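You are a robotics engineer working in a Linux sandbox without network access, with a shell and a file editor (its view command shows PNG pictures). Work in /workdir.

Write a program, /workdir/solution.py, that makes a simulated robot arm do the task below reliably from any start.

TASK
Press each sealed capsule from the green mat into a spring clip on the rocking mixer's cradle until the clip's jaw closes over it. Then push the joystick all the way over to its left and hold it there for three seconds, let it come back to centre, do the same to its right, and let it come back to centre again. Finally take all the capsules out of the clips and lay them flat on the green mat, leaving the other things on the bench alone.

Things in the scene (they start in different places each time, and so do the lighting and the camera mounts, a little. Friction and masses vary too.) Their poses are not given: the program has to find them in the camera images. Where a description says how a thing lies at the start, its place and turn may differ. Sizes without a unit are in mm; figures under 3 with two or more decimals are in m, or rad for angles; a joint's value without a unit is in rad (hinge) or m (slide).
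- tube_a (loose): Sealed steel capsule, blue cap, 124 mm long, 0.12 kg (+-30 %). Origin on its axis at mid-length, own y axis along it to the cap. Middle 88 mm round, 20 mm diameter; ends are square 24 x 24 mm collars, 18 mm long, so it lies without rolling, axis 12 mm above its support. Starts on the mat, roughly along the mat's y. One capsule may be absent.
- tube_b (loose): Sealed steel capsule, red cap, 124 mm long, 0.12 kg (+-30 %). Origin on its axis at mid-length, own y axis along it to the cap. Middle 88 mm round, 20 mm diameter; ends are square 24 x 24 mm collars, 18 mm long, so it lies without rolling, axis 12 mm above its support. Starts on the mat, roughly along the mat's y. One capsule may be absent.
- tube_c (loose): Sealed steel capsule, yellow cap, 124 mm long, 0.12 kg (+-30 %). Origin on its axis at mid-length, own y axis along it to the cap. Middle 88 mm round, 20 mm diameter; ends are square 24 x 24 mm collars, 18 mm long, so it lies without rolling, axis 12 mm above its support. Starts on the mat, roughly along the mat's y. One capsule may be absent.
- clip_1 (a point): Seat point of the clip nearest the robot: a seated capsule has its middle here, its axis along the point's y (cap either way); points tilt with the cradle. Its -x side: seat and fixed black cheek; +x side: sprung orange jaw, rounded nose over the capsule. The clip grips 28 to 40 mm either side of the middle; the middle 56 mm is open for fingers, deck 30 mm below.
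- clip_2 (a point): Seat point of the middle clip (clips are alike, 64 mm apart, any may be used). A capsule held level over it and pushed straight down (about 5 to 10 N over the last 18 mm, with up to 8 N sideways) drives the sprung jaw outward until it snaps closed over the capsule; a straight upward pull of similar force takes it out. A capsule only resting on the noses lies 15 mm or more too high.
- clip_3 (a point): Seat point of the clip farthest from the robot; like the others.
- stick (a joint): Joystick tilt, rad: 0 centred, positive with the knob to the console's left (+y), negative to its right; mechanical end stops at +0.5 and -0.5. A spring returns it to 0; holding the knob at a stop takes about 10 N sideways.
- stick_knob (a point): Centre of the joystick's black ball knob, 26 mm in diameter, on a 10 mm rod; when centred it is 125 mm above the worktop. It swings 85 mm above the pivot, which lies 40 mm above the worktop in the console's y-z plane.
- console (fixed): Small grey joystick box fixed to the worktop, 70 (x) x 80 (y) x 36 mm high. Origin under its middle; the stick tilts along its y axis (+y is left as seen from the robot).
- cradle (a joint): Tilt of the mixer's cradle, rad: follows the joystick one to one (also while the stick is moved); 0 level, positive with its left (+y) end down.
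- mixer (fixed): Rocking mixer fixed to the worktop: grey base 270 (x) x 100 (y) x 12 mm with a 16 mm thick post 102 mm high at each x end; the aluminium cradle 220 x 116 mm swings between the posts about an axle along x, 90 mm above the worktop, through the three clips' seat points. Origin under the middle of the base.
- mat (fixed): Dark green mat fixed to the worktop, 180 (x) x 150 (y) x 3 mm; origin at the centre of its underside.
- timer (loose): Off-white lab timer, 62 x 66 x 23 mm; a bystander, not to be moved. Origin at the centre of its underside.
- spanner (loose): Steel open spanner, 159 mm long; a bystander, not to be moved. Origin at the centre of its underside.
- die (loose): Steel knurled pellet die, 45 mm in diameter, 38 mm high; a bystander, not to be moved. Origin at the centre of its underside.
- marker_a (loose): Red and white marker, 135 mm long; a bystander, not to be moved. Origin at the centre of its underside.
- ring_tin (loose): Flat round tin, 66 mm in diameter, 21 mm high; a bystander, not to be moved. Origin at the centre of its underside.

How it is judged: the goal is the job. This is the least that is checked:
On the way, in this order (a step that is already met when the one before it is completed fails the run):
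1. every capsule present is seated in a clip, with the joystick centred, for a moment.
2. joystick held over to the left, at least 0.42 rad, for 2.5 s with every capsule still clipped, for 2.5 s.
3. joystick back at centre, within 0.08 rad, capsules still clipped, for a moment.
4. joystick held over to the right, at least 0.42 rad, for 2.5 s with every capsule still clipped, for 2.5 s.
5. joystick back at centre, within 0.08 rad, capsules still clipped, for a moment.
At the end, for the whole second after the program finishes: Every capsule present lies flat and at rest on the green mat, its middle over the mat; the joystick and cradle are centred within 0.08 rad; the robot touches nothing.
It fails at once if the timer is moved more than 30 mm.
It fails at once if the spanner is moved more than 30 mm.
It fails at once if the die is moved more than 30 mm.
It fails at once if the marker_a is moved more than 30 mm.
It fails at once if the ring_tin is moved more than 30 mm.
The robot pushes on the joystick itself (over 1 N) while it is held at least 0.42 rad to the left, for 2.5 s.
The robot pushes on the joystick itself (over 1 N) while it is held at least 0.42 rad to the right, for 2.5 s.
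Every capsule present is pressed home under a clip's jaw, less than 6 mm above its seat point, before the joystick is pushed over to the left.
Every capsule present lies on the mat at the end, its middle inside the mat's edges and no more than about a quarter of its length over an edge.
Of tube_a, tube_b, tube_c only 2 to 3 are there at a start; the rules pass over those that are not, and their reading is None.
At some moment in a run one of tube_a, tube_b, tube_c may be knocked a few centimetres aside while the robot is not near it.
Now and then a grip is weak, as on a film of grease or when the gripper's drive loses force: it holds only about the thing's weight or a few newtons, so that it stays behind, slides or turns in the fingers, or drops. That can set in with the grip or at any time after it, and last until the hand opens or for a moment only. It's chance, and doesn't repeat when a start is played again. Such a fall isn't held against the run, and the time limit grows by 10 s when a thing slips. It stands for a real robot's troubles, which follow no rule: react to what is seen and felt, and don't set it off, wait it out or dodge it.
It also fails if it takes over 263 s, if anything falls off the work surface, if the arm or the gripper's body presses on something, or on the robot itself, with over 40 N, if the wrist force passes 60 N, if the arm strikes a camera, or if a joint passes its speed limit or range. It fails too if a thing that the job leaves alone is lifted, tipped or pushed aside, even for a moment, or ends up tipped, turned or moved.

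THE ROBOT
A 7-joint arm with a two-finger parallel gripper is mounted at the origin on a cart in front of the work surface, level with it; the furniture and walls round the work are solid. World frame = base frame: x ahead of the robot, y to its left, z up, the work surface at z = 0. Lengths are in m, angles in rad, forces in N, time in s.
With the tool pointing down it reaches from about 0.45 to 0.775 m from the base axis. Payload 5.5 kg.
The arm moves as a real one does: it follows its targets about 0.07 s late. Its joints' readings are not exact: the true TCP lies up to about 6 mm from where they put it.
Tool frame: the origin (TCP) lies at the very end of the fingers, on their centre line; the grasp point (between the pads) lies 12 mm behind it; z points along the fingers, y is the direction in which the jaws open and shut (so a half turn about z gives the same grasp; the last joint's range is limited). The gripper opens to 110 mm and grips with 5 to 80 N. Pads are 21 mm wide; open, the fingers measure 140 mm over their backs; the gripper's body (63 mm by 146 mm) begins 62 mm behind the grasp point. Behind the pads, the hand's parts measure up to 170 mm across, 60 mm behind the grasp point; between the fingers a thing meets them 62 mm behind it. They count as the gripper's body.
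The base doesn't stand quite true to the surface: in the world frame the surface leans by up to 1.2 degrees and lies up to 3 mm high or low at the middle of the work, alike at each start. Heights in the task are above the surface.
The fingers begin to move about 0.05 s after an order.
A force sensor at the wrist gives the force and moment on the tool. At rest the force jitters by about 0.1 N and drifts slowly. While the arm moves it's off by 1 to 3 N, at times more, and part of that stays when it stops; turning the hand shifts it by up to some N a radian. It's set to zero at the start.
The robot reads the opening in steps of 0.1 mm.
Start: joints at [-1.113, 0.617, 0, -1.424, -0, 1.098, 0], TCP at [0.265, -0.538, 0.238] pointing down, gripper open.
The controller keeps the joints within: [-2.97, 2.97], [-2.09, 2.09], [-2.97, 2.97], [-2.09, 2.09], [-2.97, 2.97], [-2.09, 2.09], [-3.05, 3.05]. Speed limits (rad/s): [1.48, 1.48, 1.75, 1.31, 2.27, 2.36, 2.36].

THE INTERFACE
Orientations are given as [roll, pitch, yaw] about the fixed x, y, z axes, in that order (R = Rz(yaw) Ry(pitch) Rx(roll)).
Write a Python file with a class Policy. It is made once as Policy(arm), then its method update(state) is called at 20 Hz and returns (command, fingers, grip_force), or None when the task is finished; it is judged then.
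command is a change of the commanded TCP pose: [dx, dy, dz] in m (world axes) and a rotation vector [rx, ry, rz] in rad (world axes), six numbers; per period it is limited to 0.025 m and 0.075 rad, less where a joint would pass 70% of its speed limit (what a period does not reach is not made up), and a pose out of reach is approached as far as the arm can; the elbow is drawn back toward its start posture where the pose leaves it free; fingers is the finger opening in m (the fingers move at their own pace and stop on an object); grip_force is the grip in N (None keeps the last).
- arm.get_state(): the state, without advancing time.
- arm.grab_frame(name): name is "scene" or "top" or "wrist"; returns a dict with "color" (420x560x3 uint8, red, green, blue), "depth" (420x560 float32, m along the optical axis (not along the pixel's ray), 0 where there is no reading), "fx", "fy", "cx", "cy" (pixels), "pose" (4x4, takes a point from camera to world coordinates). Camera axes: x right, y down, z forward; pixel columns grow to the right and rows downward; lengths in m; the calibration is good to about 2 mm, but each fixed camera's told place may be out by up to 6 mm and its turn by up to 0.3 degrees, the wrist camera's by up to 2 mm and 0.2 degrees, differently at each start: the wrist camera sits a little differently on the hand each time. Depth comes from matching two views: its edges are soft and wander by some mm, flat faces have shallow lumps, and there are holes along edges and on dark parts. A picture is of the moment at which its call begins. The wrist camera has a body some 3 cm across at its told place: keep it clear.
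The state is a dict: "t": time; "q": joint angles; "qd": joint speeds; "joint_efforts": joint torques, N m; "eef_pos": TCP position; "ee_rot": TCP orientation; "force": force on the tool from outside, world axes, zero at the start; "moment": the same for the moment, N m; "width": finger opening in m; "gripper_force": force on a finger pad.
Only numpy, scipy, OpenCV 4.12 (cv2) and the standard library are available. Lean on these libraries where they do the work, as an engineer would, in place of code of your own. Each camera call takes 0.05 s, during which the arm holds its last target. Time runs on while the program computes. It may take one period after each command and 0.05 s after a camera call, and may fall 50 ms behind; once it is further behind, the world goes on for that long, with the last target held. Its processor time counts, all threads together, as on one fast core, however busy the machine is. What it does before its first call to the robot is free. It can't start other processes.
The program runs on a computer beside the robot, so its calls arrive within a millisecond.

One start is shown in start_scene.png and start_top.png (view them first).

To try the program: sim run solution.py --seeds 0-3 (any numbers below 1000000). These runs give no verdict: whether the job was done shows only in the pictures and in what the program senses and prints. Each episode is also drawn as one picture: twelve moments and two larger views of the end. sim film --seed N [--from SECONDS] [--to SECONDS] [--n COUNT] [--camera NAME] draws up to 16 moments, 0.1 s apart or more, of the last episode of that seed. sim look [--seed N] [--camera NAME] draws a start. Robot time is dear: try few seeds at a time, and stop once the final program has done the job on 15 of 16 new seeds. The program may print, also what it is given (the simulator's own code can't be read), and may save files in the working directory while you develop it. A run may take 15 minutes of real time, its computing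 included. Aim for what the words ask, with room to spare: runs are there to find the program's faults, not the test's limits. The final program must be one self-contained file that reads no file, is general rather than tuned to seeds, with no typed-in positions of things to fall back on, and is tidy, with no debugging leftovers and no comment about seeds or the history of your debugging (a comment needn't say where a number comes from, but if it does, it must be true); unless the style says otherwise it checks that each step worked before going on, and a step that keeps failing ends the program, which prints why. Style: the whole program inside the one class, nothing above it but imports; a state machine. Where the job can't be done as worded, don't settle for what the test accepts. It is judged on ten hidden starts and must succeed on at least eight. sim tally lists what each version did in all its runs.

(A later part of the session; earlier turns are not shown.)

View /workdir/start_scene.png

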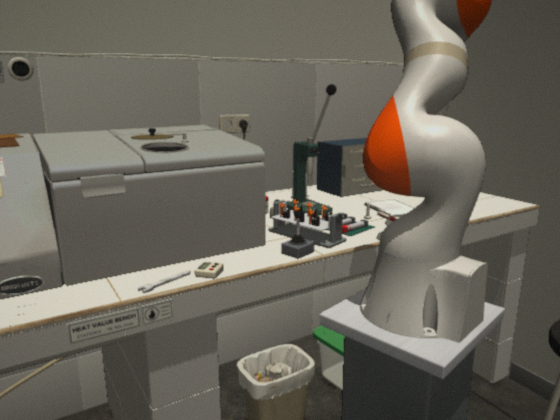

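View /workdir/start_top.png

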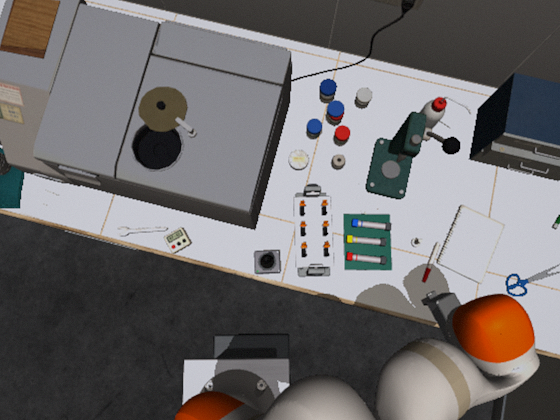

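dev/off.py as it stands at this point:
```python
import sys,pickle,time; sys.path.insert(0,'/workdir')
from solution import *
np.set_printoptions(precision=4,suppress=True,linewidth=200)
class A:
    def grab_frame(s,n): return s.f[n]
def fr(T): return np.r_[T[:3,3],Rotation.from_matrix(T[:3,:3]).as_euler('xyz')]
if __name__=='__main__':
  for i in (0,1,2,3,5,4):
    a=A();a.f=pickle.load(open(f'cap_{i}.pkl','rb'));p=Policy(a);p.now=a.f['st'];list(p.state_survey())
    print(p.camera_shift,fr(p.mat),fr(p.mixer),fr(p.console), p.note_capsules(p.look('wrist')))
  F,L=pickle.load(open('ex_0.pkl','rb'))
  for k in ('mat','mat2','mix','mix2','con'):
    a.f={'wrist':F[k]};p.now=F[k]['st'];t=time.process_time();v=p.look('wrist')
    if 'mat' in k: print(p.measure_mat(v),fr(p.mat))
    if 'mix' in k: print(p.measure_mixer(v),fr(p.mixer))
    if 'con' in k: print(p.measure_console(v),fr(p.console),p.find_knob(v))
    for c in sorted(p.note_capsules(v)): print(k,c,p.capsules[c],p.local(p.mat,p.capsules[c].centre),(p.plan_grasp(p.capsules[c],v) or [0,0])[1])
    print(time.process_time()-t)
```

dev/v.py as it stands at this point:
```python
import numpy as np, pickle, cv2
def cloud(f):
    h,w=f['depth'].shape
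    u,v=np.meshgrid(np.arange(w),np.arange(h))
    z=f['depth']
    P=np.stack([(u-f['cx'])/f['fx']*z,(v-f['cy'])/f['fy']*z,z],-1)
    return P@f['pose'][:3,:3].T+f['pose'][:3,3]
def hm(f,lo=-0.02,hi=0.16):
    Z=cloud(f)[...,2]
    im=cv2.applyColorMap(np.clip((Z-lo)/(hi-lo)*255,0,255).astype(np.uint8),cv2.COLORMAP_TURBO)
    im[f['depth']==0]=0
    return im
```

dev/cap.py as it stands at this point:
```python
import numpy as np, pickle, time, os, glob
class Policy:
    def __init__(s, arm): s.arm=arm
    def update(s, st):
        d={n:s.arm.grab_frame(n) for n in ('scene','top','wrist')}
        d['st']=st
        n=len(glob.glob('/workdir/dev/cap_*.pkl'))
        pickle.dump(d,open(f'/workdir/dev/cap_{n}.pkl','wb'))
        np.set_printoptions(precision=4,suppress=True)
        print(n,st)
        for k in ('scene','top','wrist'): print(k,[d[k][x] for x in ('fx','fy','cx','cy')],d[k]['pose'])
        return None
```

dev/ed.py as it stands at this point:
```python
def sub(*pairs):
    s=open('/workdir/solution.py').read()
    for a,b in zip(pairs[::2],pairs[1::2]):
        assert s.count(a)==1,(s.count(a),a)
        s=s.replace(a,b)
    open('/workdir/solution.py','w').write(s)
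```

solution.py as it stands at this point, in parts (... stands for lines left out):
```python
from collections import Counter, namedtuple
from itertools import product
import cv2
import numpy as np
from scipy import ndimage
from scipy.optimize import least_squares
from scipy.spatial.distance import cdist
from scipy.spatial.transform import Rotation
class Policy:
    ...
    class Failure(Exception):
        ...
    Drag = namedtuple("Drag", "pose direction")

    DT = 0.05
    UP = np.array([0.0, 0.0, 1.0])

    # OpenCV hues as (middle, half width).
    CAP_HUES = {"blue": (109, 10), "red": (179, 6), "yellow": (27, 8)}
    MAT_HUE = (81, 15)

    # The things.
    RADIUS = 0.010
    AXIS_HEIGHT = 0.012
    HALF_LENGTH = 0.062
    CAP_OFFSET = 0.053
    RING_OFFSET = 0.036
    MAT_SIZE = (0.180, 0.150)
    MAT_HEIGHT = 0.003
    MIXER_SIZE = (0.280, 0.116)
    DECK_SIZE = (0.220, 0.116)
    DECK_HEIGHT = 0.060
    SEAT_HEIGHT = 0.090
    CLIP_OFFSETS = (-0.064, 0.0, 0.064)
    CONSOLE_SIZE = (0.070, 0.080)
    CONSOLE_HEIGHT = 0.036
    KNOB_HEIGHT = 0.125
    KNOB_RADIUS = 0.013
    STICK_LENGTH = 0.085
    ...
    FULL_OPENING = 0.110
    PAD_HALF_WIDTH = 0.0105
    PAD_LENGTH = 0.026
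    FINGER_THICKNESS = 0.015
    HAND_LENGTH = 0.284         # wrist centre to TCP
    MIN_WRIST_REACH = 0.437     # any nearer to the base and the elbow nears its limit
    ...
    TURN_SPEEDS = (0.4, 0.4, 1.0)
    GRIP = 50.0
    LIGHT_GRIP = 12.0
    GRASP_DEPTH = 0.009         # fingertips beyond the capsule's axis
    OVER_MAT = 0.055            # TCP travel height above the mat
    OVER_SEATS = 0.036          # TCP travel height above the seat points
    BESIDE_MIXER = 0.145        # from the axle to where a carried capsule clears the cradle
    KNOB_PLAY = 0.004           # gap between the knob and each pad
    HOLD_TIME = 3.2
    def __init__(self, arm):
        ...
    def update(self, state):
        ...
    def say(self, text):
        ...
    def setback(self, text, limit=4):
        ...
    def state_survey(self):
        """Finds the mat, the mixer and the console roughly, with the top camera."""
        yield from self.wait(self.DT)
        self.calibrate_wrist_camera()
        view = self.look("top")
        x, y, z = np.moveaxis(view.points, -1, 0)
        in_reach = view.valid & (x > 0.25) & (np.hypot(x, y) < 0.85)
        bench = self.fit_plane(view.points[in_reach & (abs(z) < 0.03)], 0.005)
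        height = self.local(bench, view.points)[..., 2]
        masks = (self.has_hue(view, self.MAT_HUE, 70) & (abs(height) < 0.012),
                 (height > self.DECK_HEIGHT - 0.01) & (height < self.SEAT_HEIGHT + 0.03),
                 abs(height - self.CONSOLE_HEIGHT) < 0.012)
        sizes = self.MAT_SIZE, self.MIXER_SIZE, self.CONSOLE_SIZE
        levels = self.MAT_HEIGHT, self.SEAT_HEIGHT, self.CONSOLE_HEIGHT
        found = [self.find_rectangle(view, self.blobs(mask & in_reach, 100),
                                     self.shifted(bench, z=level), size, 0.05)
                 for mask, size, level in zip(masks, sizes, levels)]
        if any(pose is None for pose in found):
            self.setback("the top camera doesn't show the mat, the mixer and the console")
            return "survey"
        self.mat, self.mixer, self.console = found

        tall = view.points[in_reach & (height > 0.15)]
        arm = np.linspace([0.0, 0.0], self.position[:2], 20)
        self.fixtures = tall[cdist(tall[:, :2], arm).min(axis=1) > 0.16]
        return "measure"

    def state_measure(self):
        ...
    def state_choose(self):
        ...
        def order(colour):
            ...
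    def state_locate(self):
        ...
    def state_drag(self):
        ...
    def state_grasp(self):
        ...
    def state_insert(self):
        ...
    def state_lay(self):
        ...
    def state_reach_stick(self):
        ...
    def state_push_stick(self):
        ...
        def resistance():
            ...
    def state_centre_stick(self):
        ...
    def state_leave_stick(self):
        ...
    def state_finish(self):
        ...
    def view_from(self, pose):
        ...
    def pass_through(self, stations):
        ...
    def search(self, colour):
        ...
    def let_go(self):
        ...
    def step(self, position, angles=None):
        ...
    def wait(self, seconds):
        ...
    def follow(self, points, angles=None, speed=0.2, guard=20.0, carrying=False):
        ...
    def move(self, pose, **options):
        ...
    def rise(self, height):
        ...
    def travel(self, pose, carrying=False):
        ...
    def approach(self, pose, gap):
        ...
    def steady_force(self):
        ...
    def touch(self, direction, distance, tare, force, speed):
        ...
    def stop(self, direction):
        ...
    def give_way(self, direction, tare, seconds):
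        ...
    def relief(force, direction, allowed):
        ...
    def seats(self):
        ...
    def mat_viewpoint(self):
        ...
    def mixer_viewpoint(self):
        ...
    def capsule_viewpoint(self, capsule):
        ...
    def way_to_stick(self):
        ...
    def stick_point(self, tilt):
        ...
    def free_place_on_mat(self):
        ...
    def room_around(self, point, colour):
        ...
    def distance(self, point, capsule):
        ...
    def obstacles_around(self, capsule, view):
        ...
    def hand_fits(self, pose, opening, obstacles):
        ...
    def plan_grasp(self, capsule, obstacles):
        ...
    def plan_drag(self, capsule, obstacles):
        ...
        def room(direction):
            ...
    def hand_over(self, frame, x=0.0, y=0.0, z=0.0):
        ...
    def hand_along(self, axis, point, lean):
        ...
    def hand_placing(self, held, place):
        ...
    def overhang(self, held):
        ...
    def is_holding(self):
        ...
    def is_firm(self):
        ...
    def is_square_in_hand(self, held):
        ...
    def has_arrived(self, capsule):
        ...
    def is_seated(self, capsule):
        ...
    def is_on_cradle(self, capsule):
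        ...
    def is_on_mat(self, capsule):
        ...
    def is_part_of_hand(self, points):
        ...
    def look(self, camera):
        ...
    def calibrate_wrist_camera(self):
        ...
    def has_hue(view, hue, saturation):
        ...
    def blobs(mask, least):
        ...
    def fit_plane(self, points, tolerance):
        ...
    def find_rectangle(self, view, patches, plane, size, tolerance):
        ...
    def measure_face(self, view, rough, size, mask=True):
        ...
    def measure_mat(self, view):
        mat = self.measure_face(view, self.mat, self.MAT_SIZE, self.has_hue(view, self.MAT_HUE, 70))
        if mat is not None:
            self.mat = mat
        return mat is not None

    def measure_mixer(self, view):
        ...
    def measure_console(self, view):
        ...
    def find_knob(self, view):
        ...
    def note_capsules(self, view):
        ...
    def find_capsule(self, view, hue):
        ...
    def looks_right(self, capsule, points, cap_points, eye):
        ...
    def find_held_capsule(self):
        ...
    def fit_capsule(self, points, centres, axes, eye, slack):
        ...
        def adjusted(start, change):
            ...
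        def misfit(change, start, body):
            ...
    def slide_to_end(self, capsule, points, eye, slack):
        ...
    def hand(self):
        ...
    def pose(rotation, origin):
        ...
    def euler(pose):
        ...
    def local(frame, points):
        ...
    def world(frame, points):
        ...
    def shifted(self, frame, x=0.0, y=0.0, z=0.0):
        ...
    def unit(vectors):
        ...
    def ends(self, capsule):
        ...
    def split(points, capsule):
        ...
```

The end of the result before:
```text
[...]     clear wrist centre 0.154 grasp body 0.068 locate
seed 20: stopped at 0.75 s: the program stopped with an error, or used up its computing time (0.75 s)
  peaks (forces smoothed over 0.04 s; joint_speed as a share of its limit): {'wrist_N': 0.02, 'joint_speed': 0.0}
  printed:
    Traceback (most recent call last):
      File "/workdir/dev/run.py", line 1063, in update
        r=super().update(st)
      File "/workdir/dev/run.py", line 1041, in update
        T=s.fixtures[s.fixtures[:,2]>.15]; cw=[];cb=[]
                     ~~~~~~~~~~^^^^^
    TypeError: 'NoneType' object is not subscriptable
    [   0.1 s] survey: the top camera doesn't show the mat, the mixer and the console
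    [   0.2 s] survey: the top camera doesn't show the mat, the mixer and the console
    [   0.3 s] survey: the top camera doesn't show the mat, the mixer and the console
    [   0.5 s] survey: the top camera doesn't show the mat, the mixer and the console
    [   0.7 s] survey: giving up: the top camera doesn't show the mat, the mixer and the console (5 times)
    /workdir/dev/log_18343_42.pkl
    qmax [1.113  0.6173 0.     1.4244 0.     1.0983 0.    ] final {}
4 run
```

```bash
cd /workdir/dev; cp log_18343_42.pkl s20.pkl; cat > sv.py <<'E'
from off import *
from v import hm
class P(Policy):
    def find_rectangle(s,view,patches,plane,size,tol):
        print(size,[(int(p.sum()),np.round(cv2.minAreaRect((1000*view.points[p][:,:2]).astype(np.float32))[1])) for p in patches])
        ims.append(np.dstack([np.any(patches,0).astype(np.uint8)*255]*3)); return super().find_rectangle(view,patches,plane,size,tol)
D=pickle.load(open('s20.pkl','rb'));a=A();a.f={n:f for s,n,f,st in D['frames'][:2]};p=P(a);p.now=D['frames'][0][3];p.position=p.now['eef_pos']
ims=[a.f['top']['color'][...,::-1],hm(a.f['top'])];list(p.state_survey());ims.append(ims[0]*0)
ims=[cv2.resize(i[130:320,220:460],None,fx=2.4,fy=2.4) for i in ims]
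cv2.imwrite('a.png',np.vstack([np.hstack(ims[:3]),np.hstack(ims[3:6])]))
E
python3 sv.py
```

View /workdir/dev/a.png

```text
(0.18, 0.15) [(277, array([ 30., 113.])), (216, array([144.,  32.])), (193, array([ 38., 144.])), (103, array([20., 59.]))]
(0.28, 0.116) [(2622, array([115., 278.]))]
(0.07, 0.08) [(390, array([79., 70.])), (109, array([35., 42.]))]
[   0.1 s] survey: the top camera doesn't show the mat, the mixer and the console
```

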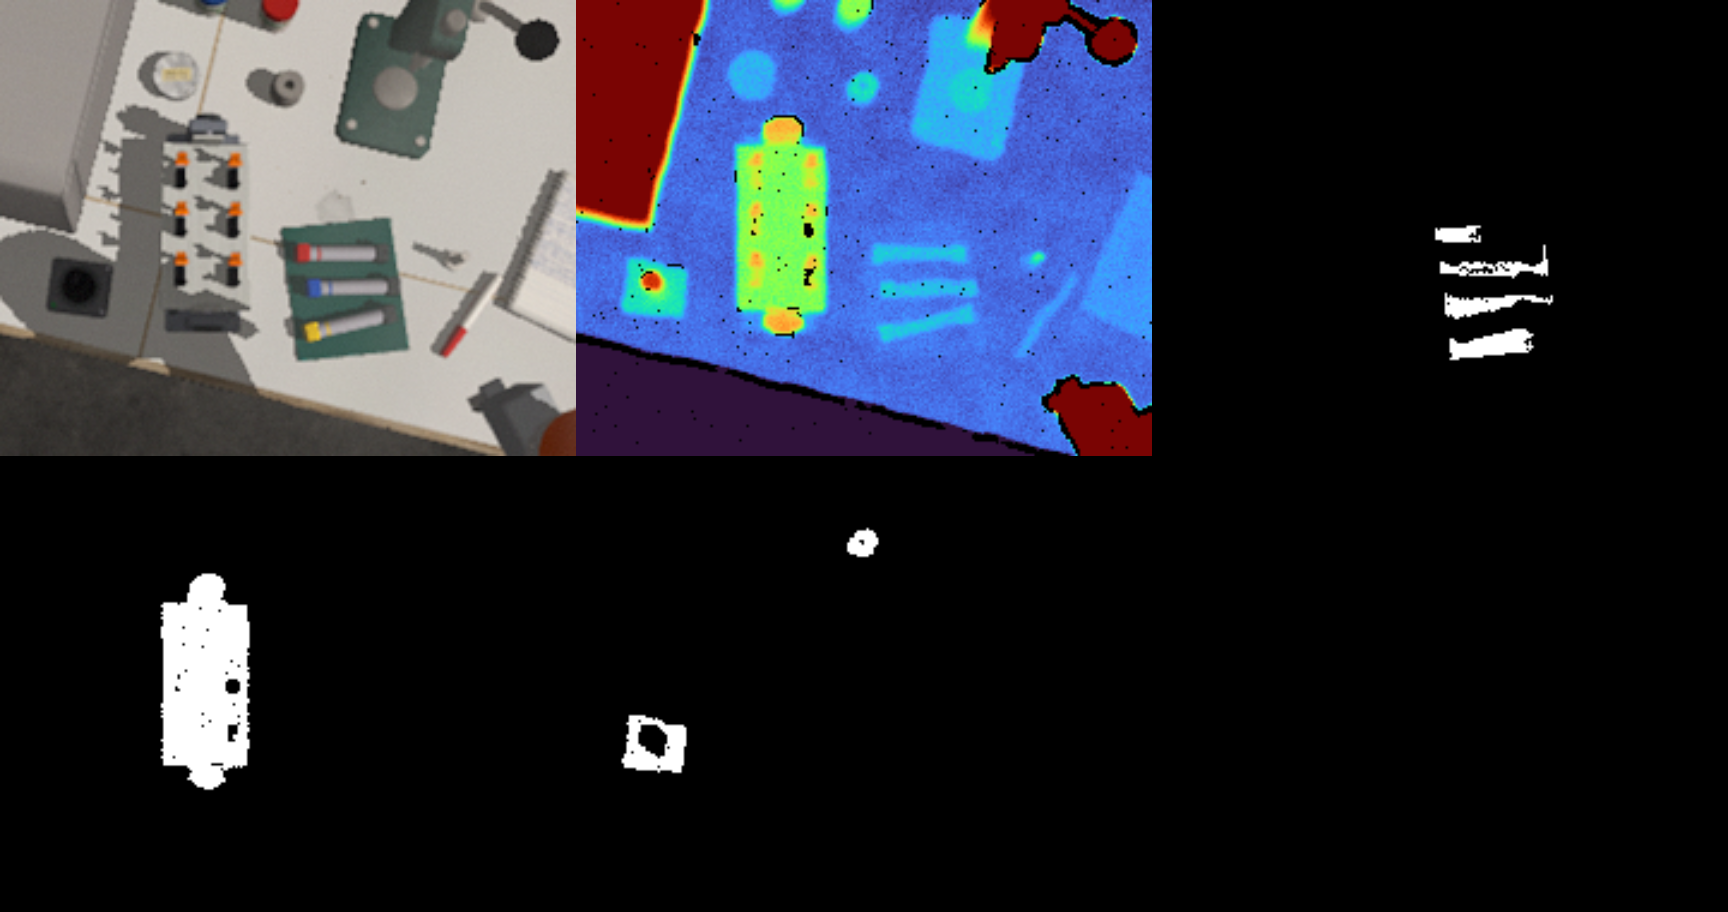

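```bash
cd /workdir; sed -i 's/n=len(glob.*/n=np.random.default_rng().integers(10**6)/' dev/cap.py; sim run dev/cap.py --seeds 20-39 | tail -1; cd dev; python3 - <<'E'
from ed import sub
s=open('/workdir/solution.py').read()
def between(a,b): i=s.index(a); return s[i:s.index(b,i)]
sub(between('        masks = (self.has_hue','        if any(pose is None'),
'''        green = in_reach & self.has_hue(view, self.MAT_HUE, 35) & (abs(height) < 0.012)
        # The capsules cut the mat into strips, which are joined up again here.
        joined = ndimage.binary_closing(ndimage.binary_opening(green, np.ones((2, 2))), np.ones((15, 15)))
        patches = ([blob & green for blob in self.blobs(joined, 500)],
                   self.blobs(in_reach & (height > self.DECK_HEIGHT - 0.01) & (height < 0.12), 500),
                   self.blobs(in_reach & (abs(height - self.CONSOLE_HEIGHT) < 0.012), 100))
        sizes = self.MAT_SIZE, self.MIXER_SIZE, self.CONSOLE_SIZE
        levels = self.MAT_HEIGHT, self.SEAT_HEIGHT, self.CONSOLE_HEIGHT
        found = [self.find_rectangle(view, candidates, self.shifted(bench, z=level), size, 0.05)
                 for candidates, size, level in zip(patches, sizes, levels)]
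''','self.MAT_HUE, 70))','self.MAT_HUE, 35))','MAT_HUE = (81, 15)','MAT_HUE = (79, 20)')
E
cat > sv.py <<'E'
from off import *
import glob
class P(Policy):
    def find_rectangle(s,view,patches,plane,size,tol):
        e=sorted(round(abs(np.sort(cv2.minAreaRect((1000*view.points[p][:,:2]).astype(np.float32))[1])-1000*np.sort(size)).sum()) for p in patches); s.o+=f'{e[:2]}'
        if size==s.MAT_SIZE: s.o+=str(np.median(view.hsv[patches[0]],0))
        return super().find_rectangle(view,patches,plane,size,tol)
ims=[]
for n in sorted(glob.glob('cap_*.pkl')):
    a=A();a.f=pickle.load(open(n,'rb'));p=P(a);p.o='';p.now=a.f['st'];p.position=p.now['eef_pos'];list(p.state_survey());v=p.look('wrist')
    seen=p.note_capsules(v); o=''
    for c in sorted(seen):
        k=p.capsules[c]; m=v.valid&(np.linalg.norm(v.points-(k.centre+.053*k.axis),axis=2)<.015); o+=f' {c[0]}'+str(np.percentile(v.hsv[m][:,:2],[15,85],axis=0).T.ravel().astype(int))
    print(p.o,(np.r_[p.mat[:2,3],p.mixer[:2,3],p.console[:2,3]]*1000).astype(int),o)
    ims.append(a.f['top']['color'][150:310,230:440,::-1])
ims+=[ims[0]*0]*(-len(ims)%7)
cv2.imwrite('a.png',np.vstack([np.hstack(ims[i:i+7]) for i in range(0,len(ims),7)]))
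E
python3 sv.py
```

View /workdir/dev/a.png

```text
20 run
[2][ 84. 144.  91.][5][1, 67] [ 499 -418  552 -209  476  -47]  b[ 45 109   8 198] r[  1  36   8 206]
[2][ 85. 116. 117.][2][4, 73] [ 446 -422  553 -189  475  -13]  b[ 14 109  18 192] y[ 19  25  44 181]
[3][ 82. 109. 140.][3][1, 68] [ 433 -434  531 -252  468  -80]  b[ 23 109  30 195] r[  1  18  31 205] y[ 21  27  30 182]
[6][ 86. 134.  94.][5][4, 67] [ 421 -436  527 -272  457  -76]  b[ 48 109   9 198] y[ 24  42   9 171]
[2][ 84. 137. 117.][8][4, 79] [ 444 -440  551 -274  467  -88]  b[ 36 109  12 196] r[  1  20  18 207] y[ 22  33  12 182]
[4][ 81.  96. 104.][6][3, 69] [ 488 -386  516 -204  443  -45]  b[ 27 109  21 194] r[  1  24  21 210] y[ 23  27  28 184]
[1][ 83. 155.  87.][2][5, 73] [ 491 -420  524 -227  454  -36]  r[  1   9  42 210] y[ 23  26  18 184]
[5][ 81. 110. 114.][5][3, 67] [ 474 -406  539 -244  451  -87]  b[ 32 109  17 190] r[  1  26  20 205] y[ 22  30  21 185]
[0][ 85. 115. 132.][6][2, 67] [ 454 -378  513 -215  438  -34]  b[ 26 109  12 202] y[ 23  30  14 176]
[2][ 81. 137.  96.][3][2] [ 421 -419  559 -215  466  -58]  b[106 108  66 190] r[  1  14  40 206]
[2][81. 73. 94.][7][4, 75] [ 464 -424  542 -235  467  -69]  b[ 24 110  12 186] r[  1  13  12 205] y[ 22  24  12 173]
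[4][ 85. 124. 105.][10][3, 71] [ 493 -372  580 -206  470  -19]  b[ 30 109  11 195] r[  1  11  25 210] y[ 21  25  11 188]
[1][ 86. 112. 112.][3][0, 65] [ 424 -359  542 -202  467  -21]  b[ 99 110  13 196] y[ 25  60   6 170]
[2][ 82. 138.  94.][7][6, 68] [ 536 -354  543 -183  465   11]  r[  1  23  14 213]
[1][ 83. 129. 125.][4][1, 64] [ 458 -415  550 -259  469 -119]  b[ 30 109  15 193] r[  1  18  19 209] y[ 23  30  16 186]
[2][ 82. 152.  60.][5][2, 69] [ 424 -370  559 -184  468    0]  r[  1  12  35 207] y[ 15  23  31 183]
[0][ 83. 139. 121.][5][3, 71] [ 507 -375  556 -197  454  -31]  b[107 110  10 199] y[ 18  30  11 180]
[3][ 87. 154. 104.][8][3, 68] [ 404 -436  529 -209  448  -45]  y[ 23  30  50 182]
[2][ 81. 124. 127.][2][3, 66] [ 534 -364  565 -188  455  -30]  r[  1   8  30 207] y[ 11  30  26 188]
[1][ 84. 148.  94.][6][2, 69] [ 500 -415  557 -244  457  -76]  b[ 60 109   6 203] r[  1  21   9 212] y[ 25  39   9 183]
[1][ 84. 140.  95.][8][2] [ 499 -353  525 -180  457    3]  b[106 110  49 199] r[  1   6  40 211] y[ 23  48   7 188]
[2][ 85. 115. 101.][6][1, 72] [ 450 -428  551 -226  475  -66]  b[ 48 109  17 173] r[  1  38  17 189] y[ 23  38  20 155]
[2][ 86. 146. 110.][4][0, 69] [ 543 -349  538 -190  472    1]  r[  1  30  11 207]
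[2][ 87. 124. 119.][7][2, 71] [ 476 -389  558 -215  472  -22]  b[ 75 110   4 201] r[  1  60   4 206] y[ 23  47   4 187]
[0][81. 83. 84.][8][3, 71] [ 477 -412  521 -244  441  -70]  b[ 14 109  21 193] r[  1  12  22 207] y[ 14  24  21 183]
[2][ 80.  88. 134.][5][3, 78] [ 458 -399  506 -241  444  -67]  b[ 23 109  28 195] r[  1  20  29 209]
```

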